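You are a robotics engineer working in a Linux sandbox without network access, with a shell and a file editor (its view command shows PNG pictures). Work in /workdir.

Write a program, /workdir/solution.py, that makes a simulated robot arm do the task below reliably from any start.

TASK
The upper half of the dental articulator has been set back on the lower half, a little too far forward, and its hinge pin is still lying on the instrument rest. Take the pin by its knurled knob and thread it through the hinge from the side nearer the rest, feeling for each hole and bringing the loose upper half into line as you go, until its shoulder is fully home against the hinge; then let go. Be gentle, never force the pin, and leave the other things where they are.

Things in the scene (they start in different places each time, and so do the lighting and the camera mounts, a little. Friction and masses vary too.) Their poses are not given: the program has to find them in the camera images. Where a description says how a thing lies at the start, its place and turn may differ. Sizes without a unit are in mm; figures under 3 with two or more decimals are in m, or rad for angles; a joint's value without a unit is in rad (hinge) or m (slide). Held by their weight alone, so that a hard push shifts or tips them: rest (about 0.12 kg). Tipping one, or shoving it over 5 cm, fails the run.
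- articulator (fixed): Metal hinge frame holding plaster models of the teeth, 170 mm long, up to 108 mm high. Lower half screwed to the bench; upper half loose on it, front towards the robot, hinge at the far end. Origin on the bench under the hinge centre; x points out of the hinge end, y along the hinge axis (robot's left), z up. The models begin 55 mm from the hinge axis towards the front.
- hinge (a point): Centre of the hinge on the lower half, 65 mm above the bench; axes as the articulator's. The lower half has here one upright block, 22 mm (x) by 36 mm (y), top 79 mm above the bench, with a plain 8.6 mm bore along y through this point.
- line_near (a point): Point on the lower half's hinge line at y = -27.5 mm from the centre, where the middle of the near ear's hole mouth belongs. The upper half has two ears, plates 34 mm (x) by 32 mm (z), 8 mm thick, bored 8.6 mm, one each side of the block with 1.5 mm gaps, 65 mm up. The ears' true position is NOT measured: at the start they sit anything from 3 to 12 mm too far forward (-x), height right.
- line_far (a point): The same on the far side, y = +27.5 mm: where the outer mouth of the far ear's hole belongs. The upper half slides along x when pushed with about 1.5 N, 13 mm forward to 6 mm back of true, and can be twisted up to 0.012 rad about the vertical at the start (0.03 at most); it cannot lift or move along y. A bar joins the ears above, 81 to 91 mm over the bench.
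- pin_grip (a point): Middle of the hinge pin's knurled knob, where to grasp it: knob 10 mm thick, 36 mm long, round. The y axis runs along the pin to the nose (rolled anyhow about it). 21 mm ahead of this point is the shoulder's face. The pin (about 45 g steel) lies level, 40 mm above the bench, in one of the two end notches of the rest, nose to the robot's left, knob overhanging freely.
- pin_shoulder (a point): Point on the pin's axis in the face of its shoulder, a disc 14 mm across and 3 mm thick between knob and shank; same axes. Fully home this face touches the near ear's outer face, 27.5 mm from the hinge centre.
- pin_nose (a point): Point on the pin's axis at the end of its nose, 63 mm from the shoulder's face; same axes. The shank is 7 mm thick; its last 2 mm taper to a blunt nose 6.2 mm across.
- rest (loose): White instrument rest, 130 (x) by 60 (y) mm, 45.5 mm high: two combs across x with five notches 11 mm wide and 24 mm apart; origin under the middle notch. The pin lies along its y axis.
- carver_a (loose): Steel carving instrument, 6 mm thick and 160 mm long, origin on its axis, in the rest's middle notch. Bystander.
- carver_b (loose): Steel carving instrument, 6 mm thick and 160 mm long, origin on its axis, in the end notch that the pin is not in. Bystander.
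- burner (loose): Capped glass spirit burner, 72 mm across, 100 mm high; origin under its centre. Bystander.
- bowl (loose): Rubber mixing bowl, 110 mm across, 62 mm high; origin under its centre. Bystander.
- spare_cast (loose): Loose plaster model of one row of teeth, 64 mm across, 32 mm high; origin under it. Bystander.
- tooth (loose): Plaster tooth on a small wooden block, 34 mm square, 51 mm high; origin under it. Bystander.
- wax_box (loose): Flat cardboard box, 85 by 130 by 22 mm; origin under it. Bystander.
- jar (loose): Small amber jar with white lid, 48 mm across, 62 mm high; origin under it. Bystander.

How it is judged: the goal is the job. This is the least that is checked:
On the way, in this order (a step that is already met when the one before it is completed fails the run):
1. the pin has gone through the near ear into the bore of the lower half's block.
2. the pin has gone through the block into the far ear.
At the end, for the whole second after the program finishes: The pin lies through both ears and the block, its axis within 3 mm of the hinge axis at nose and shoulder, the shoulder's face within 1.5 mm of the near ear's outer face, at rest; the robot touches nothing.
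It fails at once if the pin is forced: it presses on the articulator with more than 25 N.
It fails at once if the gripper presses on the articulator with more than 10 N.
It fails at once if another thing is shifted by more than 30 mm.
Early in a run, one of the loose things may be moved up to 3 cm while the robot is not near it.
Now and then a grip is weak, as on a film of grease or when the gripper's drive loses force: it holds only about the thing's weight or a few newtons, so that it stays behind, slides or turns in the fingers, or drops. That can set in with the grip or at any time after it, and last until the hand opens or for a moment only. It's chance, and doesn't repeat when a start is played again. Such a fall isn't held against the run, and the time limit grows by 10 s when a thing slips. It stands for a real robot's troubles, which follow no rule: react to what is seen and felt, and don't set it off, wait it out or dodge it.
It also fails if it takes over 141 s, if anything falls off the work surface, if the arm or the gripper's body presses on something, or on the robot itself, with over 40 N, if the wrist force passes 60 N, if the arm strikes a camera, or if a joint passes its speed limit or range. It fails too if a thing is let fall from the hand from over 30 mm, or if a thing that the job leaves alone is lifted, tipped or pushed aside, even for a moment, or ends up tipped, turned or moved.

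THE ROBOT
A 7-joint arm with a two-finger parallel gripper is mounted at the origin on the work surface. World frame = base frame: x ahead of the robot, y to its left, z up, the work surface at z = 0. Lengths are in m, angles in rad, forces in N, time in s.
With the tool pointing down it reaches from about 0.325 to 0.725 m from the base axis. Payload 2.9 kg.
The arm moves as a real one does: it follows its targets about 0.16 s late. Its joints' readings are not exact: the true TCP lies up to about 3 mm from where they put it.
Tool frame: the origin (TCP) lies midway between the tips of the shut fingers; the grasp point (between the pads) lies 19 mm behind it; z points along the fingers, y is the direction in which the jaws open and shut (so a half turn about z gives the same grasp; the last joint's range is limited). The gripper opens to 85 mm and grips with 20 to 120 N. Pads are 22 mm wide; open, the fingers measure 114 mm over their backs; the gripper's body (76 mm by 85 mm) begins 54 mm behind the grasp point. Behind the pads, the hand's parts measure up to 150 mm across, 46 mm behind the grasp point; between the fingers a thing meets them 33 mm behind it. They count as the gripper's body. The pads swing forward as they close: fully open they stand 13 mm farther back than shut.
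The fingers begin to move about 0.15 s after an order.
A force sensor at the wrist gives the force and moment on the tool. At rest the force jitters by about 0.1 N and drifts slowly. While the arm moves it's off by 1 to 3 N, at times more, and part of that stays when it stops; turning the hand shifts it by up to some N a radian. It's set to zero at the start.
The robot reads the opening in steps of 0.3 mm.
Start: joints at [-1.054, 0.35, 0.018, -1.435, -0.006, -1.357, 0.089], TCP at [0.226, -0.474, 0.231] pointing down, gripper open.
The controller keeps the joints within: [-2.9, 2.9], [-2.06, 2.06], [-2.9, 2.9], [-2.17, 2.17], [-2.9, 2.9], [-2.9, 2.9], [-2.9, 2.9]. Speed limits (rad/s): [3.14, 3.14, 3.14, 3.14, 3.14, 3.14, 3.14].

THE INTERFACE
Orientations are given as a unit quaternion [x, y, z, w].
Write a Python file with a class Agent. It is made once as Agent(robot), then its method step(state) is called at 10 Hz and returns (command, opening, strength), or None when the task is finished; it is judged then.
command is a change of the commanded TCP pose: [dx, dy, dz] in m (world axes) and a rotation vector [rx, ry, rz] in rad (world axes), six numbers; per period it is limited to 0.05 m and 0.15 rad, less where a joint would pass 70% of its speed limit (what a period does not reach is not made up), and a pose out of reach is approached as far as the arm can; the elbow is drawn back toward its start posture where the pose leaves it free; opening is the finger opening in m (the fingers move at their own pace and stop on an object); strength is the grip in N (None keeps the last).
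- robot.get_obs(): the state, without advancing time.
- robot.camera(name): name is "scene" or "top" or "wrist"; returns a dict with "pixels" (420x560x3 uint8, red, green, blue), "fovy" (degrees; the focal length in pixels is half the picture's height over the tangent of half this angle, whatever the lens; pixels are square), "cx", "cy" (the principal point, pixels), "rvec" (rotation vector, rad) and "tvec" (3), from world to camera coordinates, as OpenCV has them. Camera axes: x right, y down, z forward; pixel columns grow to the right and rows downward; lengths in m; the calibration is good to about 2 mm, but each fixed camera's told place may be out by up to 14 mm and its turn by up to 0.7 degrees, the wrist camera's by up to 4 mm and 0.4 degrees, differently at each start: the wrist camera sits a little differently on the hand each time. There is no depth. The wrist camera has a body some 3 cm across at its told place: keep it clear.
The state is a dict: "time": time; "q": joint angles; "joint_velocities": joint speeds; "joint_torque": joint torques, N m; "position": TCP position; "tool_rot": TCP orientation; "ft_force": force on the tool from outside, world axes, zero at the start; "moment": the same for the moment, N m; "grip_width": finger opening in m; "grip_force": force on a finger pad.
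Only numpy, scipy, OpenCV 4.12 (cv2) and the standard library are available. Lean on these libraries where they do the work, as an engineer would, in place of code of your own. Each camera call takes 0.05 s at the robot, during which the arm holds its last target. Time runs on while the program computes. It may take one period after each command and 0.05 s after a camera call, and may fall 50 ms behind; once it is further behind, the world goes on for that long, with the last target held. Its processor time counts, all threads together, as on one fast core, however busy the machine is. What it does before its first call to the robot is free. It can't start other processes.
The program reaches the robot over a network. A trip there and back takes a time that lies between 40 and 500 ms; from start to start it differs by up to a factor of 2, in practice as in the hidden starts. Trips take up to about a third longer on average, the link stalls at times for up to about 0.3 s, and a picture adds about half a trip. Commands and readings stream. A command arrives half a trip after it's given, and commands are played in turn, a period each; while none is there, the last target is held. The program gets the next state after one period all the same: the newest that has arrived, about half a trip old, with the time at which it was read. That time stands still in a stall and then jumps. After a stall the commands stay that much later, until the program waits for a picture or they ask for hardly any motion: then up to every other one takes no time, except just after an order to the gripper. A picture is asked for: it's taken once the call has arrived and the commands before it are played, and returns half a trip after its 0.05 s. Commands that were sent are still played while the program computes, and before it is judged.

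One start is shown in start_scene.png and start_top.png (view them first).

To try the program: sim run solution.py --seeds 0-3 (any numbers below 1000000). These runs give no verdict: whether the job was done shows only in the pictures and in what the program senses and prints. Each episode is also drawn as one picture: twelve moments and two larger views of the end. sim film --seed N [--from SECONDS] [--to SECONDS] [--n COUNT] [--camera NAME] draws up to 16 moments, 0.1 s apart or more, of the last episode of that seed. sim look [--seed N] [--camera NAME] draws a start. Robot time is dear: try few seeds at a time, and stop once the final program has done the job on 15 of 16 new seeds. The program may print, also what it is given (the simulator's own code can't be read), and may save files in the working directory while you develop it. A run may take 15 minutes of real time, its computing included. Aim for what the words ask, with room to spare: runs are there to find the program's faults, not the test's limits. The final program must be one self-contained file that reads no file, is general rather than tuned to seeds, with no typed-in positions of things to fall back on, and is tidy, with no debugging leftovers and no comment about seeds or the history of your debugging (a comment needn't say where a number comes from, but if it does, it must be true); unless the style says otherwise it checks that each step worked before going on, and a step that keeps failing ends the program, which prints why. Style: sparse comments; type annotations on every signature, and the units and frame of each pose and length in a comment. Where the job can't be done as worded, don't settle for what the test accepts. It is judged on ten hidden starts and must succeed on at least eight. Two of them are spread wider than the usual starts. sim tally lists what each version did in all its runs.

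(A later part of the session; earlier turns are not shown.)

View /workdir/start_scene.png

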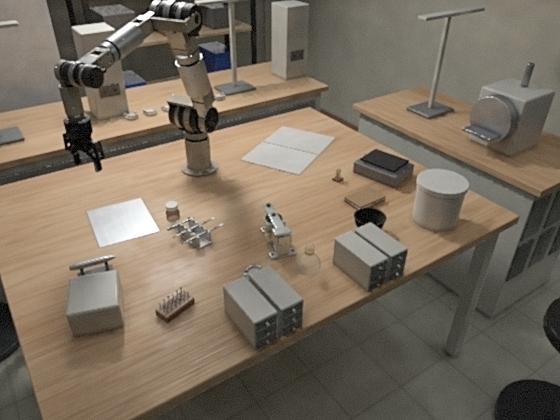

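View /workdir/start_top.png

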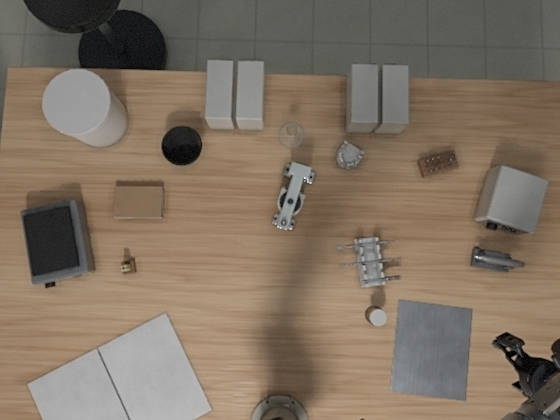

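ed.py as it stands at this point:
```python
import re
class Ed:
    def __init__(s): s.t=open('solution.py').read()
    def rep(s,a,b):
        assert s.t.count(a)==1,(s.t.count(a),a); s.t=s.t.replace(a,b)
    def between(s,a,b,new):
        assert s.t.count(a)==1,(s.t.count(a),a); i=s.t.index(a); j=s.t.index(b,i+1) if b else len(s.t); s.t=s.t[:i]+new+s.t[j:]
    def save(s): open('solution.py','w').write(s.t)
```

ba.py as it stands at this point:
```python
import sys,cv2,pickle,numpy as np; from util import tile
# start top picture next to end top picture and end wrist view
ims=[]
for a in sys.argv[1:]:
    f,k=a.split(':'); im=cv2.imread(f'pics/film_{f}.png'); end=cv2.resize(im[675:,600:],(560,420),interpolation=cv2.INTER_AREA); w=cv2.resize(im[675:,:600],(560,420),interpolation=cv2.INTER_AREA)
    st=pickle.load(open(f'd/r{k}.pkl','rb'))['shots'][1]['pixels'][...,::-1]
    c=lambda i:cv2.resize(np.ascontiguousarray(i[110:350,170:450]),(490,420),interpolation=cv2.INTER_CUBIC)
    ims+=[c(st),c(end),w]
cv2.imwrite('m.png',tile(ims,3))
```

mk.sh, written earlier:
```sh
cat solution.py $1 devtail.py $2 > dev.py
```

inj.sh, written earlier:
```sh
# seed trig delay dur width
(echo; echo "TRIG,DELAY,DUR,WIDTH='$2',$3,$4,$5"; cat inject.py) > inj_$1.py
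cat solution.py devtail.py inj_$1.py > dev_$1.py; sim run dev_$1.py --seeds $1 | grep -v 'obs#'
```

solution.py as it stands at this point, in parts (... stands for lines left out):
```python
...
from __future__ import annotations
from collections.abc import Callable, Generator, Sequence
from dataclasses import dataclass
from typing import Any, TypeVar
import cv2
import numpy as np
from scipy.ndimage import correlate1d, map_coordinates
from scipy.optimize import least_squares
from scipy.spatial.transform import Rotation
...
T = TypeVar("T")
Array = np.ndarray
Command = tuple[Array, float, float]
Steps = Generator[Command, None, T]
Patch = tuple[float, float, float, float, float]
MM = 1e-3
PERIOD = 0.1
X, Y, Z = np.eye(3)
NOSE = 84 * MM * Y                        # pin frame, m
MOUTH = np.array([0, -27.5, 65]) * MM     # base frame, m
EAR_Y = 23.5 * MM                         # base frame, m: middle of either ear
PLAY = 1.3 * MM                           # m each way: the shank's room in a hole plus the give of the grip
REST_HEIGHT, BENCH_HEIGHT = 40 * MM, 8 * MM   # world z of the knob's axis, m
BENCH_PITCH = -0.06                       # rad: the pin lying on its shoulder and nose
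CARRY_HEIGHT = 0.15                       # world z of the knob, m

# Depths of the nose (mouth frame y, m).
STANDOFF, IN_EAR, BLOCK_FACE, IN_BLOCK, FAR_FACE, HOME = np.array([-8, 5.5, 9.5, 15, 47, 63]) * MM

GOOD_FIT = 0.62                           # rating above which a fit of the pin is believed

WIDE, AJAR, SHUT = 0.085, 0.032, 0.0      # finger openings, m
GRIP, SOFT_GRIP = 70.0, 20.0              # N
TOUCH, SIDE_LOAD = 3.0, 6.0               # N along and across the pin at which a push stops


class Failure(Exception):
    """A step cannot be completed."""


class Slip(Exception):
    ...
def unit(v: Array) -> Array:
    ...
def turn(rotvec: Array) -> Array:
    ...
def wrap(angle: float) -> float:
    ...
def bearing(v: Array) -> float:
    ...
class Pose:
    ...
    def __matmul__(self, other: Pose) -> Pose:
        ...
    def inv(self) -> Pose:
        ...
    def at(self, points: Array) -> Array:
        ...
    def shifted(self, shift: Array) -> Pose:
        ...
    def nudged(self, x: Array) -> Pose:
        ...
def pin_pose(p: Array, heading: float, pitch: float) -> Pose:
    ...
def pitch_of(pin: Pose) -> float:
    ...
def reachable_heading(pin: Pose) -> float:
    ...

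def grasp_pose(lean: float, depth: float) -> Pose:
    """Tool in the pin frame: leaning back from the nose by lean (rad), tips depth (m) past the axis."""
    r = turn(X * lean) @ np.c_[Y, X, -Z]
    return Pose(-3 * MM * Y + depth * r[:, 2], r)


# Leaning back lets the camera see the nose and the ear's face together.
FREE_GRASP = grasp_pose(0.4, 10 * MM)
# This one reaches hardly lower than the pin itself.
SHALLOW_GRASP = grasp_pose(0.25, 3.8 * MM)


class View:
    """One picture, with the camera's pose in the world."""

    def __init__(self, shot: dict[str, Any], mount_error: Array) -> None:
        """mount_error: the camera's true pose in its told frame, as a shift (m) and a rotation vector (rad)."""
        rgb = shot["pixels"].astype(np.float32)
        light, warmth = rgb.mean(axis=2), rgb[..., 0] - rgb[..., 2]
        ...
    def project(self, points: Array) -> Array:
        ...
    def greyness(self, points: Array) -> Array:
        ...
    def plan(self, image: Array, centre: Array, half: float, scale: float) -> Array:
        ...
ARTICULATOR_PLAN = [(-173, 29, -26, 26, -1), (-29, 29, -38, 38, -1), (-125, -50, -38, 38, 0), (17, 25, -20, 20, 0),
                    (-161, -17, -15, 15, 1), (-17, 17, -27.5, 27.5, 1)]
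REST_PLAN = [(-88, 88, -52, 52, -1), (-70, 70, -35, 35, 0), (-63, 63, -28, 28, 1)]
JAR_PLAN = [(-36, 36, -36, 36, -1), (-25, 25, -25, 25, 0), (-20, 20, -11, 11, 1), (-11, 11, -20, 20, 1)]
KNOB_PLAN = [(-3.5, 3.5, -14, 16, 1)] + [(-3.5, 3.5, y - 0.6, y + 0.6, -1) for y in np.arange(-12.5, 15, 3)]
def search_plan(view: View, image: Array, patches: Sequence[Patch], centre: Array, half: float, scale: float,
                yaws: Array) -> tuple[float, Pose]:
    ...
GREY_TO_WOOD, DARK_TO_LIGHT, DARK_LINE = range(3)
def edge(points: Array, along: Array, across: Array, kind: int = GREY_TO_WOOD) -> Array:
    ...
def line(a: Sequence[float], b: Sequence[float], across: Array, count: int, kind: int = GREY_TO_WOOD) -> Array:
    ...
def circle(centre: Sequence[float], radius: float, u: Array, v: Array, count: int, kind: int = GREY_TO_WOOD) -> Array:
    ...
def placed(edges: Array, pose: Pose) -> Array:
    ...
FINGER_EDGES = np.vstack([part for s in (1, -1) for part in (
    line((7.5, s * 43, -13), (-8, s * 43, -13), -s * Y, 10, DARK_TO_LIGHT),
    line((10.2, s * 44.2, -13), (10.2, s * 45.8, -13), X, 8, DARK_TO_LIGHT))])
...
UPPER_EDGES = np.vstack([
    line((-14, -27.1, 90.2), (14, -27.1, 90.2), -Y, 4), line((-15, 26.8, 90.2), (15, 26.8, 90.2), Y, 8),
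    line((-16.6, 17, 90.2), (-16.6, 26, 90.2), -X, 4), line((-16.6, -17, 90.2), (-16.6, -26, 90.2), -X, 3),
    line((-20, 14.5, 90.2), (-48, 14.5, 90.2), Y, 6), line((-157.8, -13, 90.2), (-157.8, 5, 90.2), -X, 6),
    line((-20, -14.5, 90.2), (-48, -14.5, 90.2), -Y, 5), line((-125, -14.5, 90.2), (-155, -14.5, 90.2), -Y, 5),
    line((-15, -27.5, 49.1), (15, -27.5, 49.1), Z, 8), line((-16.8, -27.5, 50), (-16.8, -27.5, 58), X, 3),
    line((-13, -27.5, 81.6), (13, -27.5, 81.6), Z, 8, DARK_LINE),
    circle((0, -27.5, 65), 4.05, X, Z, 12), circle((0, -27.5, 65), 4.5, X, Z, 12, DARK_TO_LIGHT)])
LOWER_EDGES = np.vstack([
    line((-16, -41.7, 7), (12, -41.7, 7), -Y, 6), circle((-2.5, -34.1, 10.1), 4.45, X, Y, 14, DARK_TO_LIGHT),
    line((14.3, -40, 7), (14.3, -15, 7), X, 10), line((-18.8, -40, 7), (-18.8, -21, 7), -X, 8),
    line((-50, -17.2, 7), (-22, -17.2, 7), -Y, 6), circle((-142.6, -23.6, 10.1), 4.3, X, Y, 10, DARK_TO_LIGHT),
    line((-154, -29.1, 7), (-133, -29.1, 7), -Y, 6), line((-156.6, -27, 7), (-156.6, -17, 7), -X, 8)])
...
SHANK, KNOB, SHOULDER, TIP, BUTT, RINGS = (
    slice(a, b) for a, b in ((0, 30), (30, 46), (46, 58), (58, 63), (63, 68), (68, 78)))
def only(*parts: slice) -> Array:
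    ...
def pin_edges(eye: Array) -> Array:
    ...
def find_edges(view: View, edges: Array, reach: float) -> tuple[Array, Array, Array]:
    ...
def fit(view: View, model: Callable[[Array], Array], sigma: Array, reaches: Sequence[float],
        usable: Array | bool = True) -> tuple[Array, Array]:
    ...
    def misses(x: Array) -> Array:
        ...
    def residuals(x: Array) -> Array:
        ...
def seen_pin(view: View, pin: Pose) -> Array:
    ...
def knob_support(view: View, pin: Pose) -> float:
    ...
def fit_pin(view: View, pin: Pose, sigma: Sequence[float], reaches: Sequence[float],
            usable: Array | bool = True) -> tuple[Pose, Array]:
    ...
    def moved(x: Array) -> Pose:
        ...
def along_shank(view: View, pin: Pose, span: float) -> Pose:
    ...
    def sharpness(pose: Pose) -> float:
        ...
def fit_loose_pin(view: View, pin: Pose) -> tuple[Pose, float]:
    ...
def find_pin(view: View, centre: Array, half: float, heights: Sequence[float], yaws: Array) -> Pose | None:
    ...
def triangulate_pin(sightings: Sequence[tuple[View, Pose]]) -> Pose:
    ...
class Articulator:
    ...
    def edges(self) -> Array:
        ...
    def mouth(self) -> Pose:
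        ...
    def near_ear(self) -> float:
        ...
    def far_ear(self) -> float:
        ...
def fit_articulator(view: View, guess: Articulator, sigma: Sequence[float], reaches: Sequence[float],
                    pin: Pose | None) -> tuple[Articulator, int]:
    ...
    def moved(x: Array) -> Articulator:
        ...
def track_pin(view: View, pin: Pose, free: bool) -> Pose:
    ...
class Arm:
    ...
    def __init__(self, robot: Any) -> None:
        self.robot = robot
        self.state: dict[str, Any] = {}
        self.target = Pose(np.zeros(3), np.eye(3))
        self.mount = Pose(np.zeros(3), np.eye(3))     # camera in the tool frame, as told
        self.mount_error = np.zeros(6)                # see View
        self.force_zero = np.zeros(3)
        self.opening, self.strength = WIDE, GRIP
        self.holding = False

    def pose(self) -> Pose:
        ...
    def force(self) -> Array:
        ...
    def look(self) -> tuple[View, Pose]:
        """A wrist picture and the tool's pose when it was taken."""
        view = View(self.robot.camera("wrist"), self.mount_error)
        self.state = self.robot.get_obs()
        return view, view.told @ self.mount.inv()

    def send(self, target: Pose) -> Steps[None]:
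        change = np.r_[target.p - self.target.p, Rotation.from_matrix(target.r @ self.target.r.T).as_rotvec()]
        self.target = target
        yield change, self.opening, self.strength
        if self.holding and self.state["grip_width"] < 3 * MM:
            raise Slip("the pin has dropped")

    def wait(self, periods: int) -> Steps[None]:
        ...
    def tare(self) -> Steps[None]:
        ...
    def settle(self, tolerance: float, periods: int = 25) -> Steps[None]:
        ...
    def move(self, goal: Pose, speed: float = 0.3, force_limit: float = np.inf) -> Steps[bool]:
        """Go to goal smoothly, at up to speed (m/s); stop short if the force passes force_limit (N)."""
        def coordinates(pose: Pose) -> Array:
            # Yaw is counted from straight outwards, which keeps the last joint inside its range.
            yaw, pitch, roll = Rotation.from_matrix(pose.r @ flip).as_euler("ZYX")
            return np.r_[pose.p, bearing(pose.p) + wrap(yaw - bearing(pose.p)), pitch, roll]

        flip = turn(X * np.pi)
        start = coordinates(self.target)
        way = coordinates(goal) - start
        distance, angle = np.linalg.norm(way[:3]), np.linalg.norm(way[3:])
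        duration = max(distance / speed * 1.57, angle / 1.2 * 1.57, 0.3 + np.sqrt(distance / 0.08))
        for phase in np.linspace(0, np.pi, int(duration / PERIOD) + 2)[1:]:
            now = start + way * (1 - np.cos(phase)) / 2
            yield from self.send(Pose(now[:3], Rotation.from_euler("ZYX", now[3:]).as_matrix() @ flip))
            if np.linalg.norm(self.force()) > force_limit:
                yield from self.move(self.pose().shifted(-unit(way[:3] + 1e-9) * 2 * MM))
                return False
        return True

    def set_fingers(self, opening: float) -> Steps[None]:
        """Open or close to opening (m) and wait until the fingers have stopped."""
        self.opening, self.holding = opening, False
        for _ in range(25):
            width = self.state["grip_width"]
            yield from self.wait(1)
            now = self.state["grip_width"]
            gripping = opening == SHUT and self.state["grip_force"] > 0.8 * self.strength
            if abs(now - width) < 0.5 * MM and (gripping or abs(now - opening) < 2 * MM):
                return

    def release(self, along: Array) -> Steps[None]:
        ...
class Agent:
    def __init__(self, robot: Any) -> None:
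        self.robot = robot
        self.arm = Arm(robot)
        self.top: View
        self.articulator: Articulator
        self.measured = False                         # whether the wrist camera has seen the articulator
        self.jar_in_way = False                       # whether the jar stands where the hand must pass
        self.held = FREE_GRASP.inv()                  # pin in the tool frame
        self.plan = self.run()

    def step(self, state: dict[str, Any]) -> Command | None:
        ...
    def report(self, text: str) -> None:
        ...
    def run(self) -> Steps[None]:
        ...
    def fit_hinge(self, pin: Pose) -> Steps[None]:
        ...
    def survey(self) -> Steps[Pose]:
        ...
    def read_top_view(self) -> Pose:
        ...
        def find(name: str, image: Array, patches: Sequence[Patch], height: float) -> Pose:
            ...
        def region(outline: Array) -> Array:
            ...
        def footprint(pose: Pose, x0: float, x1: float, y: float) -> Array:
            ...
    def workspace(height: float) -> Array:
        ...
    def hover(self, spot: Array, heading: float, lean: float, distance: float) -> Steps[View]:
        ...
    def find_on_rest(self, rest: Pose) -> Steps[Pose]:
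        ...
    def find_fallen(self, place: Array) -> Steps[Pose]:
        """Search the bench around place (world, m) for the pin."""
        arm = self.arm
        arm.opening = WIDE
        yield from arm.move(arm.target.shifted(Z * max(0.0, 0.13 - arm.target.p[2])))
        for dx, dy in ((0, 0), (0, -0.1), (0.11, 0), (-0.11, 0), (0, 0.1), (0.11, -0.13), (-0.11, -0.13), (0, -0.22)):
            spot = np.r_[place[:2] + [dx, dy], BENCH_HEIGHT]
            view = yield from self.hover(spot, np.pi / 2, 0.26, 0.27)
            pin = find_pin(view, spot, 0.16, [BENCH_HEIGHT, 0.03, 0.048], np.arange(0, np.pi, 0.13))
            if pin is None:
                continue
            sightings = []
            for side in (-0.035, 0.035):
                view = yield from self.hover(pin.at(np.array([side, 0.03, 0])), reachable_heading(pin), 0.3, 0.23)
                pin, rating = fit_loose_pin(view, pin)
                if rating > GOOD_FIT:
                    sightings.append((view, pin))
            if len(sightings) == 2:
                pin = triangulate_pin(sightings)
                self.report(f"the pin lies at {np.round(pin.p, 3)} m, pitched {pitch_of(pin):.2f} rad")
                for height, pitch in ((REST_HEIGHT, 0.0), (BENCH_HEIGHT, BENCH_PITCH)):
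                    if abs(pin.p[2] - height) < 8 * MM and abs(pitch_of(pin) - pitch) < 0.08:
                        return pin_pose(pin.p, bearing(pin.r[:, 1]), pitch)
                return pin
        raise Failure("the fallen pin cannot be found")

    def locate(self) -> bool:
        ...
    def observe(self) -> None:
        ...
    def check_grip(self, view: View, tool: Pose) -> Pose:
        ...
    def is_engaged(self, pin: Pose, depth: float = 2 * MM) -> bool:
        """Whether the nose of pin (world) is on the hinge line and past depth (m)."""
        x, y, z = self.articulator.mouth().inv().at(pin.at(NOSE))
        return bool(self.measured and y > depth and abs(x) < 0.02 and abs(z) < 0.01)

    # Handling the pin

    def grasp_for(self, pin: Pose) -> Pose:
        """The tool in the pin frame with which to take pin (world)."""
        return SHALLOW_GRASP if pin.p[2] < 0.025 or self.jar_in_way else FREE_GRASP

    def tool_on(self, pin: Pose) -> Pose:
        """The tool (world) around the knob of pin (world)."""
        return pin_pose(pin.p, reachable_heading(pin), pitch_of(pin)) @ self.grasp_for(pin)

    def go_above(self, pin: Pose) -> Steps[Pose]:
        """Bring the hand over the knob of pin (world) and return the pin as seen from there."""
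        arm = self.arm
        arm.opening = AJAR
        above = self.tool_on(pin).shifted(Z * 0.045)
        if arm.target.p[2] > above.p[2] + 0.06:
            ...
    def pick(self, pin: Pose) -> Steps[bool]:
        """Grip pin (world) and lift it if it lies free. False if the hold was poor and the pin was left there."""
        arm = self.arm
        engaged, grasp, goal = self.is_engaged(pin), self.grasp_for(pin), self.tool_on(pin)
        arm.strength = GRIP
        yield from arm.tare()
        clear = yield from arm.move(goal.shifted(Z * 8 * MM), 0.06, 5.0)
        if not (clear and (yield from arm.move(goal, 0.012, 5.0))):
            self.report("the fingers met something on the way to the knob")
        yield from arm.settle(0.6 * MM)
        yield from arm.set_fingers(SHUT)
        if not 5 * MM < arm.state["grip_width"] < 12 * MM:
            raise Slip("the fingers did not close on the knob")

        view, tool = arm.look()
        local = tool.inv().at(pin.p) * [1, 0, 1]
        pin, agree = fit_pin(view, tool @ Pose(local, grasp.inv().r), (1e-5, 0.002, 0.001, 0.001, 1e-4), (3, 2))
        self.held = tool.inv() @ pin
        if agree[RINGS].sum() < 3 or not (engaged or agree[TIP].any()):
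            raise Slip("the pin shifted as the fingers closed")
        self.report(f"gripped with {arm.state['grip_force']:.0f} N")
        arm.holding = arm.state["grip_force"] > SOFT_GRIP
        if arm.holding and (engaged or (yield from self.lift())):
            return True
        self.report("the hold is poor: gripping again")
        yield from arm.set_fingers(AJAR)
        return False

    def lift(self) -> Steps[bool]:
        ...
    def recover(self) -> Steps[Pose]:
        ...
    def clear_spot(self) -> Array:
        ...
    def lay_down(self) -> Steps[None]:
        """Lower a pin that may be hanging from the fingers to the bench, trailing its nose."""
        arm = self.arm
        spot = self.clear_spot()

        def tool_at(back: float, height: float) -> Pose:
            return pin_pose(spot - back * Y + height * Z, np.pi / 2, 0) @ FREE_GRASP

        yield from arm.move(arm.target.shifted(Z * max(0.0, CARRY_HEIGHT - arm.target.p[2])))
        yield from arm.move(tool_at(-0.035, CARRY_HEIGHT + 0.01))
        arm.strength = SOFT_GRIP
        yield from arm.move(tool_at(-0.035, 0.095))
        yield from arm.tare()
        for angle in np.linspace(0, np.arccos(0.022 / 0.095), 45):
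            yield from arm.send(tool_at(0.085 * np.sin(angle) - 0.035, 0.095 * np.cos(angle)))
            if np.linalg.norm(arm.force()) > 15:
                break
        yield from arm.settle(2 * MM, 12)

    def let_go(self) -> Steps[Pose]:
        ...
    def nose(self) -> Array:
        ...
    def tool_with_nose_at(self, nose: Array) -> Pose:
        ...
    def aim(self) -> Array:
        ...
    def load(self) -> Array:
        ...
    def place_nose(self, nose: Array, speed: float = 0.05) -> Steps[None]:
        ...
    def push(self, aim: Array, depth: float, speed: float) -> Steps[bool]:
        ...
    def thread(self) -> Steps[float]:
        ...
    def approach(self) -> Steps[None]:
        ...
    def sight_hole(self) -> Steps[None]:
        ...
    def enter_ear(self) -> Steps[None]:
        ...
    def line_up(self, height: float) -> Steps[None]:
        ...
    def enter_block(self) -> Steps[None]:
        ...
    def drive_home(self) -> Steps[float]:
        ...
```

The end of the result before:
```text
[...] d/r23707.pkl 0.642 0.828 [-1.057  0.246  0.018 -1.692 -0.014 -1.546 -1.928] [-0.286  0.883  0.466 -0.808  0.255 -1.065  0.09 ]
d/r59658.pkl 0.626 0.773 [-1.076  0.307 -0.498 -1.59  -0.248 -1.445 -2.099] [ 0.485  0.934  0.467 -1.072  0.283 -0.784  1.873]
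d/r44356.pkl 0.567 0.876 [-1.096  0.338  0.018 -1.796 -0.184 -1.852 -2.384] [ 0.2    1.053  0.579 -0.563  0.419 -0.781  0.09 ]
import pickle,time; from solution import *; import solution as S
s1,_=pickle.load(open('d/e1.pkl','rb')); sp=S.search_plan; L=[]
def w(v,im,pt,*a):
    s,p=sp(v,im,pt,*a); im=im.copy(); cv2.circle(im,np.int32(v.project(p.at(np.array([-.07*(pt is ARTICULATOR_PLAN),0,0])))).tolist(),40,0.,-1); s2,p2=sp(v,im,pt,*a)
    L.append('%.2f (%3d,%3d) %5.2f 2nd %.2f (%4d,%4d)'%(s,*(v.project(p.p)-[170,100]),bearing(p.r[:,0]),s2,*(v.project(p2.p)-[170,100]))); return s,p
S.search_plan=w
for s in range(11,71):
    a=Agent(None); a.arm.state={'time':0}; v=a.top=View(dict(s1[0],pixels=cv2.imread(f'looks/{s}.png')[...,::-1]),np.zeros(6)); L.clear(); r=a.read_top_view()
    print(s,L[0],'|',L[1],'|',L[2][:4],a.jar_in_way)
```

```bash
cd /workdir && cat > t7.py <<'E'
import pickle,glob,itertools,numpy as np
from scipy.spatial.transform import Rotation as R
from scipy.optimize import least_squares
np.set_printoptions(precision=4,suppress=True,linewidth=200)
L=sum([pickle.load(open(f'd/r{k}.pkl','rb'))['log'][::10] for k in (20304,79906,59658,44356,23635)],[])
q=np.array([e['q'] for e in L]);p=np.array([e['position'] for e in L]);T=R.from_quat([e['tool_rot'] for e in L])
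best=[]
for s in itertools.product((1,-1),repeat=7):
    r=R.identity(len(q)); Rs=[r]
    for j in range(7): r=r*R.from_rotvec(np.outer(q[:,j]*s[j],[0,1,0] if j%2 else [0,0,1])); Rs.append(r)
    e=r.inv()*T; m=e.mean(); best.append(((e*m.inv()).magnitude().max(),s,m.as_rotvec(),Rs))
best.sort(key=lambda b:b[0]); print([b[:3] for b in best[:3]])
Rs=best[0][3]; A=np.concatenate([r.as_matrix() for r in Rs],axis=2).reshape(-1,24)
x=np.linalg.lstsq(A,p.ravel(),rcond=1e-5)[0]; print(x.reshape(8,3),np.abs(A@x-p.ravel()).max())
E
python3 t7.py
```

```text
[(np.float64(8.069465795431391e-16), (1, 1, 1, -1, 1, -1, 1), array([ 0.    , -0.    ,  3.1416])), (np.float64(0.5510267504052836), (1, -1, 1, 1, 1, 1, 1), array([-0.8354,  0.0079,  3.0285])), (np.float64(1.366176147095419), (-1, -1, -1, 1, -1, 1, 1), array([ 0.0502,  0.1036, -2.432 ]))]
[[-0.      0.      0.1139]
 [-0.      0.0328  0.1139]
 [ 0.      0.0328  0.2119]
 [ 0.     -0.0285  0.2119]
 [ 0.     -0.0285  0.1927]
 [-0.     -0.0263  0.1927]
 [-0.     -0.0263  0.1564]
 [ 0.     -0.      0.1564]] 6.245004513516506e-16
```

```bash
cd /workdir && cat > t8.py <<'E'
import pickle,glob; from solution import *
np.set_printoptions(precision=3,suppress=True,linewidth=200)
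def D(P): return np.linalg.norm(P.at(-0.3128*Z)-0.2278*Z)
for k in (20304,23675,23644):
    L=pickle.load(open(f'd/r{k}.pkl','rb'))['log']
    print(k)
    for e in L[60:330:12]:
        P=Pose(np.array(e['position']),Rotation.from_quat(e['tool_rot']).as_matrix()); print('  %.1f d=%.3f q3=%.2f q4=%.2f'%(e['time'],D(P),e['q'][2],e['q'][3]),(e['cmd']-P.p)*1e3,np.abs(e['joint_velocities']).max().round(2)) if D(P)>0.765 else 0
s1,_=pickle.load(open('d/e1.pkl','rb')); rows=[]
for s in range(11,71):
    a=Agent(None); a.report=lambda t:0; a.top=View(dict(s1[0],pixels=cv2.imread(f'looks/{s}.png')[...,::-1]),np.zeros(6)); r=a.read_top_view()
    yaw=bearing(r.r[:,0]); b=a.articulator.base
    o=[s,*r.p[:2],yaw]
    for x in (-.048,.048):
        k=r.at(np.array([x,-.055,0.015])); o+=[np.hypot(*k[:2]),D(pin_pose(k,yaw+np.pi/2,0)@FREE_GRASP)]
    m=a.articulator.mouth(); o+=[*b.p[:2],bearing(b.r[:,0]),D(m@Pose(np.array([.045,-.109,.085]),np.eye(3))@FREE_GRASP)]
    rows.append(o)
rows=np.array(rows); print(rows[np.argsort(-rows[:,7])][:14]); print(rows.min(0)); print(rows.max(0))
E
python3 t8.py
```

```text
20304
  7.5 d=0.812 q3=0.64 q4=-0.27 [-5.823 -4.156 -3.14 ] 0.15
  9.8 d=0.812 q3=0.66 q4=-0.28 [ 36.14   43.363 -23.69 ] 0.18
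  11.0 d=0.798 q3=0.54 q4=-0.49 [-1.486 -1.749 -2.144] 0.07
  13.1 d=0.798 q3=0.46 q4=-0.47 [-0.163 -0.086  0.109] 0.0
  14.3 d=0.796 q3=0.44 q4=-0.48 [ -1.157   0.311 -27.611] 0.12
  15.5 d=0.791 q3=0.40 q4=-0.53 [ 0.736  1.054 -4.098] 0.02
  16.7 d=0.790 q3=0.38 q4=-0.53 [ 0.248 -0.744  0.754] 0.01
  18.7 d=0.791 q3=0.37 q4=-0.53 [-0.003 -0.175  8.068] 0.02
  20.7 d=0.792 q3=0.37 q4=-0.51 [-0.138 -0.043  4.484] 0.0
  21.9 d=0.798 q3=0.38 q4=-0.44 [-0.467 -0.305 60.883] 0.25
  23.1 d=0.811 q3=0.49 q4=-0.22 [-2.068 -1.489 -0.745] 0.06
  24.4 d=0.802 q3=0.48 q4=-0.40 [-15.264 -30.909 -14.621] 0.61
  27.5 d=0.770 q3=0.32 q4=-0.70 [ 0.867 -8.353 -5.233] 0.0
  28.6 d=0.811 q3=0.59 q4=-0.26 [  2.644 -34.464 -21.124] 1.72
  29.8 d=0.821 q3=1.63 q4=-0.30 [ 10.952 -23.285   4.453] 0.02
  31.1 d=0.821 q3=1.63 q4=-0.30 [ 14.564 -19.924   4.707] 0.06
  33.1 d=0.821 q3=1.70 q4=-0.30 [62.668 -6.743  2.662] 0.18
  34.3 d=0.821 q3=1.75 q4=-0.29 [ 27.45  -35.822   8.082] 0.01
  35.5 d=0.821 q3=1.74 q4=-0.29 [ 25.54  -38.418   8.613] 0.02
  37.6 d=0.810 q3=1.69 q4=-0.61 [ -7.25  -33.8    -9.354] 1.21
23675
  7.5 d=0.793 q3=0.58 q4=-0.56 [-0.359  0.051 -0.51 ] 0.07
  9.9 d=0.794 q3=0.51 q4=-0.51 [ 44.014  33.032 -29.061] 0.1
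  11.1 d=0.804 q3=0.51 q4=-0.39 [0.07  0.543 0.017] 0.01
  13.3 d=0.804 q3=0.49 q4=-0.38 [-0.137 -0.105  0.101] 0.0
  14.5 d=0.802 q3=0.48 q4=-0.40 [ -1.515  -0.551 -28.403] 0.11
  15.7 d=0.798 q3=0.46 q4=-0.45 [ 1.793  3.575 -4.91 ] 0.02
  16.9 d=0.797 q3=0.44 q4=-0.46 [0.827 0.997 0.504] 0.01
  18.0 d=0.797 q3=0.44 q4=-0.46 [-0.374 -0.097  0.038] 0.0
  20.2 d=0.797 q3=0.43 q4=-0.45 [-0.282  0.028  4.775] 0.0
  21.4 d=0.798 q3=0.43 q4=-0.44 [ 0.791 -0.288  3.531] 0.01
  23.5 d=0.799 q3=0.44 q4=-0.44 [-0.254 -0.197 64.536] 0.07
  24.7 d=0.816 q3=0.93 q4=-0.18 [-4.695 44.779  5.586] 0.94
23644
  7.6 d=0.804 q3=0.64 q4=-0.44 [ 5.542  4.333 -4.735] 0.71
  9.9 d=0.812 q3=0.69 q4=-0.26 [  5.81   18.416 -12.2  ] 0.0
  11.1 d=0.800 q3=0.59 q4=-0.48 [  4.897  15.712 -10.012] 0.17
  12.3 d=0.796 q3=0.51 q4=-0.50 [-1.383 -1.759 -2.247] 0.05
  14.6 d=0.796 q3=0.45 q4=-0.48 [-0.131 -0.117  0.053] 0.0
  15.7 d=0.795 q3=0.44 q4=-0.49 [ -0.518   1.733 -30.187] 0.1
  16.9 d=0.790 q3=0.41 q4=-0.54 [-0.141 -0.09  -4.829] 0.02
  18.1 d=0.789 q3=0.39 q4=-0.54 [ 0.231 -0.351  0.503] 0.01
  20.2 d=0.789 q3=0.38 q4=-0.54 [-0.297 -0.082  8.21 ] 0.0
  21.4 d=0.790 q3=0.38 q4=-0.53 [-0.025  0.031  1.499] 0.0
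  23.5 d=0.794 q3=0.39 q4=-0.48 [-0.234 -0.153 69.476] 0.18
  24.7 d=0.807 q3=0.47 q4=-0.30 [18.092 75.123  5.053] 0.33
  25.9 d=0.773 q3=0.38 q4=-0.67 [ 2.417 11.248  1.887] 0.18
  27.1 d=0.770 q3=0.38 q4=-0.69 [-0.23  -1.185  0.106] 0.0
  28.3 d=0.770 q3=0.38 q4=-0.69 [ -6.376 -17.399  -8.243] 0.0
  36.1 d=0.768 q3=0.33 q4=-0.71 [29.749  9.356  0.243] 0.48
  37.3 d=0.794 q3=0.38 q4=-0.49 [-0.421 -1.414 -0.093] 0.01
  39.5 d=0.786 q3=0.36 q4=-0.57 [-24.71   12.123 -20.007] 0.44
[[68.     0.606 -0.249  0.32   0.659  0.757  0.727  0.818  0.624  0.051  0.08   0.746]
 [15.     0.543 -0.345  0.16   0.648  0.748  0.716  0.807  0.6    0.201 -0.32   0.599]
 [16.     0.471 -0.408  0.32   0.65   0.767  0.695  0.806  0.648  0.084 -0.08   0.723]
 [61.     0.519 -0.369  0.16   0.645  0.749  0.71   0.805  0.654  0.174 -0.24   0.673]
 [29.     0.573 -0.216  0.64   0.637  0.752  0.685  0.793  0.63   0.072 -0.16   0.691]
 [35.     0.546 -0.342 -0.     0.637  0.724  0.714  0.793  0.672 -0.03   0.24   0.846]
 [62.     0.567 -0.297  0.08   0.633  0.721  0.71   0.79   0.672  0.12  -0.16   0.719]
 [54.     0.564 -0.318 -0.08   0.631  0.707  0.715  0.783  0.636  0.153  0.08   0.737]
 [33.     0.597 -0.3   -0.24   0.637  0.691  0.728  0.777  0.651  0.078 -0.16   0.709]
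 [25.     0.486 -0.351  0.24   0.615  0.724  0.672  0.774  0.66  -0.048 -0.     0.794]
 [39.     0.582 -0.225  0.16   0.614  0.7    0.694  0.77   0.621  0.075 -0.16   0.682]
 [51.     0.51  -0.315  0.24   0.609  0.715  0.672  0.769  0.615  0.054 -0.24   0.663]
 [43.     0.438 -0.408 -0.08   0.6    0.697  0.67   0.759  0.594  0.069  0.32   0.763]
 [56.     0.504 -0.348 -0.08   0.603  0.688  0.682  0.759  0.585  0.111  0.16   0.713]]
[11.     0.402 -0.408 -0.72   0.425  0.456  0.52   0.549  0.456 -0.048 -0.32   0.487]
[70.     0.606 -0.111  0.72   0.659  0.767  0.728  0.818  0.705  0.207  0.4    0.851]
```

```bash
cd /workdir && cat > t8.py <<'E'
import pickle,glob; from solution import *
np.set_printoptions(precision=3,suppress=True,linewidth=200)
def D(P): return np.linalg.norm(P.at(-0.3128*Z)-0.2278*Z)
s1,_=pickle.load(open('d/e1.pkl','rb')); rows=[]
for s in range(11,71):
    a=Agent(None); a.report=lambda t:0; a.top=View(dict(s1[0],pixels=cv2.imread(f'looks/{s}.png')[...,::-1]),np.zeros(6)); r=a.read_top_view()
    yaw=bearing(r.r[:,0]); b=a.articulator.base
    k=r.at(np.array([.048,-.055,0.015])); m=a.articulator.mouth(); P=m@Pose(np.array([0,-.096,.012]),np.eye(3))
    rows.append([s,np.hypot(*k[:2])]+[D(pin_pose(k,yaw+np.pi/2,0)@grasp_pose(l,.01)) for l in (.4,.3,.2)]+[*b.p[:2],bearing(b.r[:,0]),np.hypot(*P.p[:2])]+[D(P@grasp_pose(l,.01)) for l in (.4,.3,.2)])
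rows=np.array(rows); print(rows[np.argsort(-rows[:,2])][:8]); print(rows[np.argsort(-rows[:,-1])][:8])
E
python3 t8.py
```

```text
[[68.     0.727  0.818  0.798  0.778  0.624  0.051  0.08   0.638  0.684  0.676  0.669]
 [15.     0.716  0.807  0.788  0.768  0.6    0.201 -0.32   0.567  0.539  0.55   0.561]
 [16.     0.695  0.806  0.782  0.757  0.648  0.084 -0.08   0.639  0.661  0.659  0.658]
 [61.     0.71   0.805  0.784  0.763  0.654  0.174 -0.24   0.627  0.613  0.619  0.627]
 [29.     0.685  0.793  0.77   0.746  0.63   0.072 -0.16   0.612  0.628  0.628  0.628]
 [35.     0.714  0.793  0.776  0.759  0.672 -0.03   0.24   0.717  0.788  0.775  0.761]
 [62.     0.71   0.79   0.772  0.755  0.672  0.12  -0.16   0.652  0.657  0.659  0.662]
 [54.     0.715  0.783  0.768  0.754  0.636  0.153  0.08   0.647  0.674  0.671  0.668]]
[[69.     0.72   0.751  0.745  0.739  0.693  0.024  0.24   0.729  0.791  0.78   0.768]
 [35.     0.714  0.793  0.776  0.759  0.672 -0.03   0.24   0.717  0.788  0.775  0.761]
 [46.     0.637  0.696  0.684  0.672  0.684  0.081  0.24   0.714  0.769  0.759  0.75 ]
 [14.     0.66   0.752  0.732  0.712  0.705  0.006 -0.     0.715  0.755  0.749  0.742]
 [59.     0.614  0.69   0.674  0.658  0.669  0.054  0.16   0.692  0.743  0.734  0.726]
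 [25.     0.672  0.774  0.752  0.73   0.66  -0.048 -0.     0.682  0.733  0.724  0.716]
 [50.     0.614  0.698  0.68   0.662  0.612  0.084  0.4    0.661  0.732  0.719  0.706]
 [27.     0.659  0.701  0.692  0.684  0.666  0.015 -0.     0.675  0.716  0.709  0.703]]
```

```bash
cd /workdir && sim tally | tail -9; grep -n "FREE_GRASP\|SHALLOW_GRASP\|SOFT_GRIP" solution.py
cat > p.py <<'E'
from ed import Ed
e=Ed()
e.rep('''WIDE, AJAR, SHUT = 0.085, 0.032, 0.0      # finger openings, m
GRIP, SOFT_GRIP = 70.0, 20.0              # N
''','''WIDE, AJAR, LOOSE, SHUT = 0.085, 0.032, 0.0093, 0.0   # finger openings, m; LOOSE lets the knob turn
GRIP, WEAK_GRIP = 70.0, 20.0              # N
''')
e.rep('''GOOD_FIT = 0.62 ''','''# Grasps as (lean, depth) for grasp_pose. Leaning back lets the camera see the nose and the ear's face together.
FREE_GRASP = 0.4, 10 * MM
SHALLOW_GRASP = 0.25, 3.8 * MM            # reaches hardly lower than the pin itself

EASY_STRETCH, FULL_STRETCH = 0.782, 0.8   # m from the arm's shoulder to its wrist

GOOD_FIT = 0.62 ''')
e.between('# Leaning back lets the camera see the nose and the ear\'s face together.\nFREE_GRASP = grasp','class View','''def stretch(tool: Pose) -> float:
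    """Distance (m) from the arm's shoulder to its wrist for tool (world)."""
    return float(np.linalg.norm(tool.at(-0.313 * Z) - 0.228 * Z))


def within_reach(tool: Pose) -> Pose:
    """tool (world), tilted about the TCP as far as the arm needs to get there."""
    inwards = turn(0.01 * unit(np.cross(tool.p, Z)))
    for _ in range(60):
        if stretch(tool) > FULL_STRETCH:
            tool = Pose(tool.p, inwards @ tool.r)
    return tool


''')
e.rep('way = coordinates(goal) - start','way = coordinates(within_reach(goal)) - start')
e.rep('''        self.opening, self.strength = WIDE, GRIP
''','''        self.opening = WIDE
''')
e.rep('yield change, self.opening, self.strength','yield change, self.opening, GRIP')
e.rep('0.8 * self.strength','0.8 * GRIP')
e.rep('''        arm.strength = GRIP
''','')
e.rep('> SOFT_GRIP','> WEAK_GRIP')
e.rep('''        self.state = self.robot.get_obs()
''','''        self.state = self.robot.get_obs()
        idle = np.abs(self.state["joint_velocities"]).max() < 0.03 and np.linalg.norm(self.force()) < 3.0
        if idle and np.linalg.norm(self.pose().p - self.target.p) > 6 * MM:
            # The controller has dropped a motion that it could not make.
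            self.target = self.pose()
''')
e.rep('self.held = FREE_GRASP.inv()                  #','self.held = grasp_pose(*FREE_GRASP).inv()     #')
e.between('    def grasp_for','    def tool_on','''    def grasp_for(self, pin: Pose) -> Pose:
        """The tool (pin frame) with which to take pin (world), leaning less where the arm would not reach."""
        lean, depth = SHALLOW_GRASP if pin.p[2] < 0.025 or self.jar_in_way else FREE_GRASP
        places = pin, self.articulator.mouth().nudged(np.r_[STANDOFF * Y - NOSE, 0, 0, 0])
        while lean > 0.13 and max(stretch(place @ grasp_pose(lean, depth)) for place in places) > EASY_STRETCH:
            lean -= 0.01
        return grasp_pose(lean, depth)

''')
e.rep('0) @ FREE_GRASP','0) @ grasp_pose(*FREE_GRASP)')
e.rep('''        arm.strength = SOFT_GRIP
''','')
e.rep('''            if np.linalg.norm(arm.force()) > 15:
                break
''','''            force = np.linalg.norm(arm.force())
            if force > 25:
                break
            if force > 3:
                arm.opening = LOOSE
''')
e.save()
E
python3 p.py; grep -n "strength" solution.py | grep -v "find_edges\|strength\["
```

```text
version 13, dev_14.py: 1 runs, on seeds 14; peak wrist force 2 N, highest fall 0 mm, largest shift of a thing to be left alone 0 mm
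version 14, dev_12.py: 1 runs, on seeds 12; peak wrist force 7 N, highest fall 0 mm, largest shift of a thing to be left alone 0 mm
version 15, dev_16.py: 1 runs, on seeds 16; peak wrist force 2 N, highest fall 5 mm, largest shift of a thing to be left alone 0 mm
version 16, dev_15.py: 1 runs, on seeds 15; peak wrist force 6 N, highest fall 17 mm, largest shift of a thing to be left alone 0 mm
version 17, dev_13.py: 1 runs, on seeds 13; peak wrist force 6 N, highest fall 64 mm, largest shift of a thing to be left alone 0 mm
version 18, dev_19.py: 1 runs, on seeds 19; peak wrist force 6 N, highest fall 4 mm, largest shift of a thing to be left alone 0 mm
version 19, dev_18.py: 1 runs, on seeds 18; peak wrist force 16 N, highest fall 25 mm, largest shift of a thing to be left alone 0 mm
version 20, dev_16.py: 1 runs, on seeds 16; peak wrist force 15 N, highest fall 4 mm, largest shift of a thing to be left alone 38 mm
The program as it stands hasn't run.
48:GRIP, SOFT_GRIP = 70.0, 20.0              # N
122:FREE_GRASP = grasp_pose(0.4, 10 * MM)
124:SHALLOW_GRASP = grasp_pose(0.25, 3.8 * MM)
560:        self.held = FREE_GRASP.inv()                  # pin in the tool frame
758:        return SHALLOW_GRASP if pin.p[2] < 0.025 or self.jar_in_way else FREE_GRASP
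803:        arm.holding = arm.state["grip_force"] > SOFT_GRIP
864:            return pin_pose(spot - back * Y + height * Z, np.pi / 2, 0) @ FREE_GRASP
868:        arm.strength = SOFT_GRIP
280:    """For each sample (world): the best edge within reach (pixels), its normal, its strength (0: none)."""
318:        found = (strength > 0) & usable
```

```bash
cd /workdir && python3 - <<'E'
import pickle,numpy as np
np.set_printoptions(precision=3,suppress=True)
for e in pickle.load(open('d/r20304.pkl','rb'))['log']:
    if np.linalg.norm(e['ft_force'])>2.5: print(round(e['time'],1),e['position'],e['ft_force'])
E
python3 ba.py 30_16:20304
```

```bash
cd /workdir && python3 - <<'E'
import pickle,cv2,numpy as np
a=pickle.load(open('d/r20304.pkl','rb'))['shots'][1]['pixels'][...,::-1]; b=cv2.resize(cv2.imread('pics/film_30_16.png')[675:,600:],(560,420))
cv2.imwrite('m.png',cv2.resize(np.hstack([a[100:350,300:],b[100:350,300:]]),None,fx=3,fy=3))
E
```

View /workdir/m.png

```text
110.9 [ 0.453 -0.413  0.032] [ 0.734 -0.752  3.163]
111.0 [ 0.45  -0.411  0.031] [ 1.048 -1.143  7.105]
111.1 [ 0.448 -0.409  0.031] [ 1.577 -1.484  9.253]
111.2 [ 0.447 -0.408  0.031] [ 1.895 -2.331 13.501]
111.3 [ 0.446 -0.407  0.031] [ 1.92  -2.398 14.504]
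111.4 [ 0.446 -0.407  0.031] [ 2.135 -2.399 14.672]
111.5 [ 0.446 -0.407  0.031] [ 2.262 -2.342 14.457]
111.6 [ 0.446 -0.407  0.031] [ 2.223 -2.423 14.476]
111.7 [ 0.446 -0.406  0.031] [ 2.165 -2.344 14.497]
111.8 [ 0.446 -0.406  0.031] [ 2.4   -2.332 14.401]
111.9 [ 0.446 -0.406  0.031] [ 2.311 -2.137 14.299]
112.0 [ 0.446 -0.406  0.031] [ 2.29  -1.966 14.348]
112.1 [ 0.446 -0.406  0.031] [ 2.329 -1.955 14.318]
112.2 [ 0.446 -0.406  0.031] [ 2.109 -1.84  14.198]
112.3 [ 0.446 -0.406  0.031] [ 2.242 -1.786 14.316]
112.4 [ 0.446 -0.406  0.031] [ 2.263 -1.891 14.182]
112.5 [ 0.446 -0.406  0.031] [ 2.291 -1.759 14.197]
112.6 [ 0.446 -0.406  0.031] [ 2.313 -1.7   14.291]
112.7 [ 0.446 -0.406  0.031] [ 2.331 -1.703 14.1  ]
112.8 [ 0.446 -0.406  0.031] [ 2.295 -1.576 14.106]
112.9 [ 0.446 -0.406  0.031] [ 2.233 -1.687 14.233]
113.0 [ 0.446 -0.406  0.031] [ 2.121 -1.519 14.007]
113.9 [ 0.446 -0.406  0.031] [ 2.028 -1.859 13.803]
114.0 [ 0.446 -0.406  0.031] [ 2.061 -1.805 13.853]
114.2 [ 0.446 -0.406  0.031] [ 2.175 -1.743 13.798]
114.3 [ 0.446 -0.406  0.031] [ 2.132 -1.778 13.933]
114.4 [ 0.446 -0.406  0.031] [ 2.152 -1.752 13.836]
114.5 [ 0.446 -0.406  0.031] [ 1.936 -1.337 12.996]
114.6 [ 0.446 -0.406  0.031] [ 1.25  -1.341 12.05 ]
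114.6 [ 0.446 -0.406  0.031] [-0.664 -0.737 10.399]
114.7 [ 0.447 -0.406  0.032] [-2.15  -0.237  4.581]
115.0 [ 0.459 -0.402  0.032] [-1.682 -0.699  5.792]
115.1 [ 0.467 -0.399  0.031] [-2.847 -0.281  8.441]
115.2 [ 0.474 -0.397  0.031] [-2.846 -0.893  8.948]
115.2 [ 0.48  -0.394  0.031] [-2.8   -0.287  9.231]
115.4 [ 0.489 -0.391  0.031] [-2.899 -0.746  9.771]
115.5 [ 0.495 -0.388  0.031] [-3.44  -0.173  9.587]
115.5 [ 0.501 -0.386  0.031] [-2.864 -0.463  9.923]
115.7 [ 0.505 -0.384  0.031] [-3.186 -0.358 10.578]
115.7 [ 0.507 -0.383  0.031] [-3.148 -0.156 10.253]
115.8 [ 0.509 -0.383  0.031] [-3.197 -0.188 10.737]
115.9 [ 0.509 -0.383  0.031] [-3.076 -0.286 10.898]
116.0 [ 0.51  -0.383  0.031] [-3.377 -0.326 10.707]
116.2 [ 0.51  -0.383  0.031] [-3.227 -0.203 10.75 ]
116.2 [ 0.51  -0.383  0.031] [-3.229 -0.231 10.834]
116.3 [ 0.51  -0.383  0.031] [-3.197 -0.172 10.804]
116.4 [ 0.51  -0.383  0.031] [-3.305 -0.26  10.705]
116.6 [ 0.51  -0.383  0.031] [-3.228 -0.09  10.83 ]
116.7 [ 0.51  -0.383  0.031] [-3.164 -0.176 10.735]
116.7 [ 0.51  -0.383  0.031] [-3.277 -0.24  10.811]
116.9 [ 0.51  -0.383  0.031] [-3.225 -0.092 10.754]
116.9 [ 0.51  -0.383  0.031] [-3.138 -0.046 10.759]
117.0 [ 0.51  -0.382  0.031] [-3.149 -0.252 10.776]
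117.2 [ 0.51  -0.383  0.031] [-3.185 -0.143 10.701]
117.3 [ 0.51  -0.383  0.031] [-3.166 -0.18  10.668]
117.4 [ 0.51  -0.383  0.031] [-3.182 -0.237 10.747]
117.5 [ 0.51  -0.383  0.031] [-3.208 -0.264 10.688]
117.5 [ 0.51  -0.383  0.031] [-3.226 -0.238 10.724]
117.7 [ 0.51  -0.383  0.031] [-3.16  -0.225 10.758]
118.6 [ 0.51  -0.383  0.031] [-3.001 -0.177 10.669]
118.7 [ 0.51  -0.383  0.031] [-3.109 -0.248 10.614]
118.7 [ 0.51  -0.383  0.031] [-3.072 -0.225 10.665]
118.9 [ 0.51  -0.383  0.031] [-3.06  -0.211 10.615]
119.0 [ 0.51  -0.383  0.031] [-3.17  -0.195 10.57 ]
119.1 [ 0.51  -0.383  0.031] [-2.663 -0.054 10.521]
119.2 [ 0.51  -0.383  0.031] [-1.869  0.297 10.553]
119.3 [ 0.51  -0.383  0.031] [-1.067 -0.231 10.084]
119.4 [ 0.51  -0.382  0.031] [ 0.096  1.118 12.937]
119.5 [ 0.507 -0.382  0.031] [ 1.542 -0.26   7.691]
119.6 [ 0.499 -0.385  0.032] [1.691 1.08  2.786]
```

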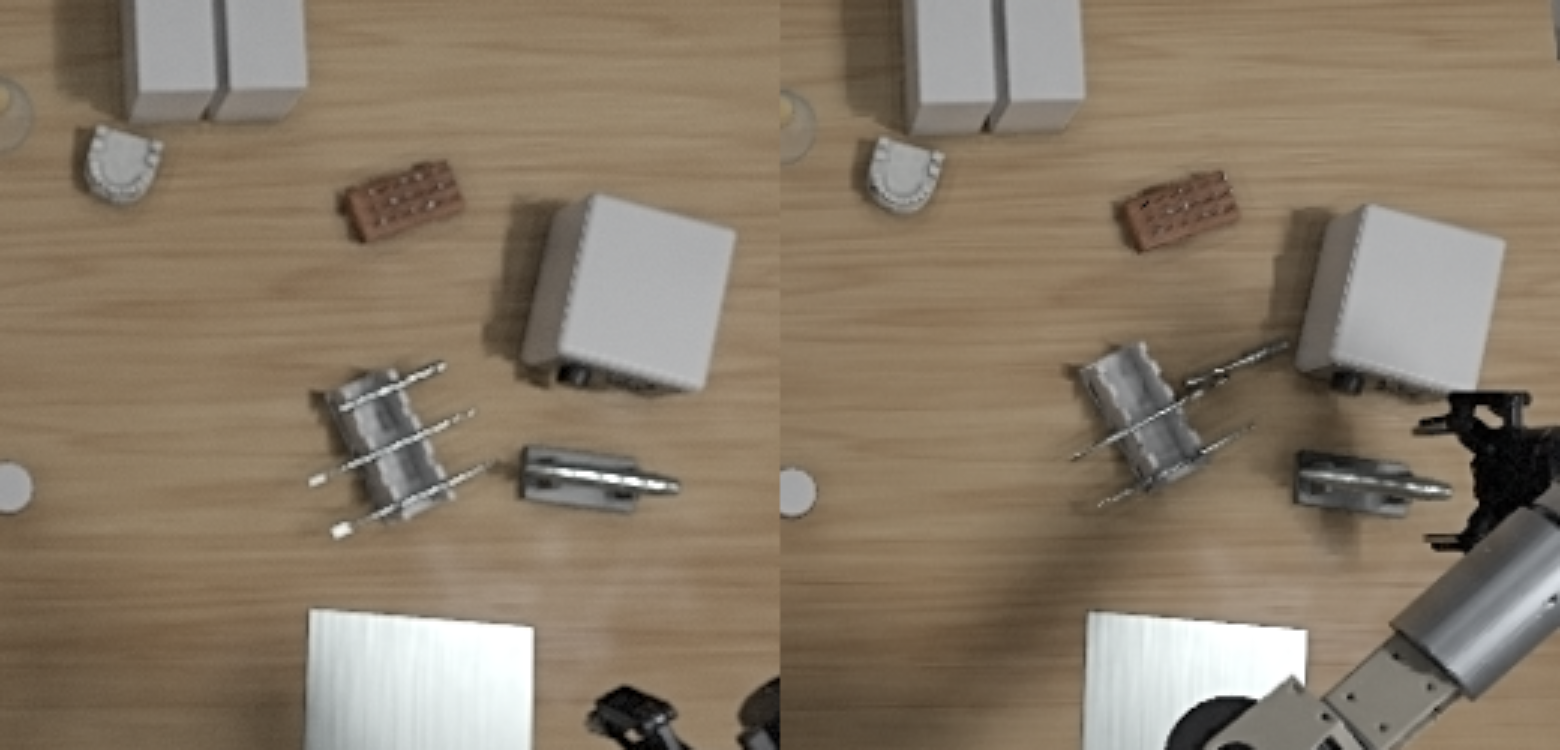

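```bash
cd /workdir && cat > p.py <<'E'
from ed import Ed
e=Ed()
e.rep('for side in (-0.035, 0.035):','for side in (-0.04, 0.04):')
e.rep('reachable_heading(pin), 0.3, 0.23)','reachable_heading(pin), 0.3, 0.265)')
e.save()
E
python3 p.py; echo 'FREE_GRASP=0.13,0.01' > pre.py; cat solution.py pre.py devtail.py > dev_l.py; sh mk.sh
(sim run dev.py --seeds 35 > o1.txt 2>&1 & sim run dev.py --seeds 68 > o2.txt 2>&1 & sim run dev_l.py --seeds 21 > o3.txt 2>&1 & sh inj.sh 16 gripped 2.6 0.5 0.016 > o16.txt 2>&1 & wait); cat o1.txt o2.txt o3.txt o16.txt
```

```text
seed 35: ran (65.98 s, 1.08 s of it while the program computed)
  peaks (forces smoothed over 0.04 s; joint_speed as a share of its limit): {'wrist_N': 8.89, 'joint_speed': 0.34}
  printed:
    id 37673
      17.9 s  gripped with 68 N
            locate#6 True [22, 44, 108, 108, 109, 35, 36] [687.7 -30.6  63.9] slide -10.69
            obs#7 mouth [688.5 -31.3  63.7] yaw 0.2631 slide -10.94 tw -0.0007 n=96 nose [-11.4  -6.9  10.5] F [-0.1 -0.3 -0.8]
            obs#8 mouth [688.5 -31.4  63.7] yaw 0.2629 slide -10.77 tw -0.0010 n=74 nose [-10.7   5.6  -0.1] F [ 0.5  0.2 -0. ]
      38.1 s  in the near ear, 10.8 mm too far forward
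            obs#9 mouth [688.3 -31.4  63.7] yaw 0.2627 slide 0.47 tw 0.0008 n=78 nose [ 1.6  5.5 -0.1] F [-1.1 -0.1 -0.4]
      42.4 s  ears at 0.5 and 0.4 mm
            obs#10 mouth [688.2 -31.4  63.7] yaw 0.2619 slide 0.23 tw -0.0015 n=78 nose [ 0.2 17.  -0.1] F [0.5 0.2 0. ]
      48.2 s  in the block
      59.5 s  stopped with the nose 63.3 mm in
      62.3 s  let go; the pin is 0.7 mm short of where it was felt to seat
      64.2 s  done: the pin is home
    mount [-0.8 -2.1 -3.   0.  -0.   3.9] [  67.9    9.9 -143.2]
seed 35 drawn, picture: /workdir/pics/film_32_35.png
1 run
seed 68: ran (81.46 s, 1.12 s of it while the program computed)
  peaks (forces smoothed over 0.04 s; joint_speed as a share of its limit): {'wrist_N': 7.39, 'joint_speed': 0.32}
  printed:
    id 59259
      18.3 s  gripped with 68 N
            locate#6 True [23, 23, 23, 119, 119, 119, 118] [645.4  50.5  65.1] slide -11.14
            obs#7 mouth [645.1  49.8  64.1] yaw 0.0729 slide -11.07 tw -0.0018 n=77 nose [-10.9  -7.2   7.6] F [ 0.4  0.  -0.3]
            obs#8 mouth [645.1  49.7  64.1] yaw 0.0729 slide -11.25 tw -0.0020 n=67 nose [-11.1   5.6  -0.1] F [ 0.4 -0.3  0. ]
      37.8 s  in the near ear, 11.3 mm too far forward
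            obs#9 mouth [645.   49.7  64.1] yaw 0.0728 slide -0.08 tw -0.0022 n=68 nose [ 1.5  5.7 -0.1] F [-1.1 -0.5  0.2]
      42.5 s  ears at -0.1 and -0.0 mm
            obs#10 mouth [644.9  49.7  64.1] yaw 0.0729 slide -0.11 tw -0.0055 n=70 nose [ 0.1 17.1 -0.1] F [ 0.3 -0.2  0. ]
      48.7 s  in the block
      60.8 s  stopped with the nose 63.1 mm in
      63.7 s  let go; the pin is 1.4 mm short of where it was felt to seat
      68.8 s  gripped with 69 N
      75.0 s  the nose has moved in the hand by [-0.  -6.3 -0. ] mm
      75.0 s  stopped with the nose 62.8 mm in
      77.5 s  let go; the pin is 0.3 mm short of where it was felt to seat
      79.6 s  done: the pin is home
    mount [ 0.  -0.2  1.5  0.   0.  -0.4] [  67.9    9.9 -143.2]
seed 68 drawn, picture: /workdir/pics/film_33_68.png
1 run
seed 21: ran (59.51 s, 1.29 s of it while the program computed)
  peaks (forces smoothed over 0.04 s; joint_speed as a share of its limit): {'wrist_N': 6.89, 'joint_speed': 0.35}
  printed:
    id 96545
      14.4 s  gripped with 68 N
            locate#6 True [19, 19, 19, 102, 102, 102, 102] [636.9 153.3  63.8] slide -6.48
            obs#7 mouth [636.4 152.4  63.3] yaw -0.2517 slide -6.14 tw -0.0038 n=79 nose [-6.1 -6.9 19.5] F [-0.1 -0.5 -0.7]
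            obs#8 mouth [636.3 152.2  63.3] yaw -0.2515 slide -6.44 tw -0.0019 n=77 nose [-5.9  5.4 -0.1] F [-0.3  0.3  0.3]
      33.9 s  in the near ear, 6.5 mm too far forward
            obs#9 mouth [636.2 152.3  63.3] yaw -0.2523 slide -0.10 tw -0.0002 n=65 nose [ 1.4  5.6 -0.1] F [-1.7  0.7  0.9]
      37.0 s  ears at -0.1 and -0.1 mm
            obs#10 mouth [636.2 152.3  63.3] yaw -0.2530 slide -0.85 tw -0.0001 n=51 nose [ 0.1 17.1 -0.1] F [-0.2  0.3  0.6]
      42.6 s  in the block
      53.3 s  stopped with the nose 62.9 mm in
      56.0 s  let go; the pin is 0.7 mm short of where it was felt to seat
      57.8 s  done: the pin is home
    mount [-0.3  0.5  1.5  0.   0.  -0.6] [  67.9    9.9 -143.2]
seed 21 drawn, picture: /workdir/pics/film_34_21.png
1 run
seed 16: ran (94.47 s, 2.71 s of it while the program computed)
  peaks (forces smoothed over 0.04 s; joint_speed as a share of its limit): {'wrist_N': 6.25, 'joint_speed': 0.36}
  printed:
    id 57400
      19.3 s  gripped with 68 N
       inject off 22.4167 0.007128000000000001 68.42446804046631
      23.2 s  slip: the pin has dropped
      34.3 s  the pin lies at [ 0.538 -0.419  0.04 ] m, pitched 0.01 rad
      44.4 s  gripped with 68 N
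            locate#12 True [35, 45, 121, 121, 119, 109, 60] [668.2  81.   65.5] slide -9.14
      65.1 s  in the near ear, 9.2 mm too far forward
      69.5 s  ears at 0.2 and -0.2 mm
      75.5 s  in the block
      87.6 s  stopped with the nose 63.4 mm in
      90.6 s  let go; the pin is 0.4 mm short of where it was felt to seat
      92.6 s  done: the pin is home
    mount [ 0.3 -3.2  1.4  0.  -0.  -3.7] [  67.9    9.9 -143.2]
seed 16 drawn, picture: /workdir/pics/film_35_16.png
1 run
```

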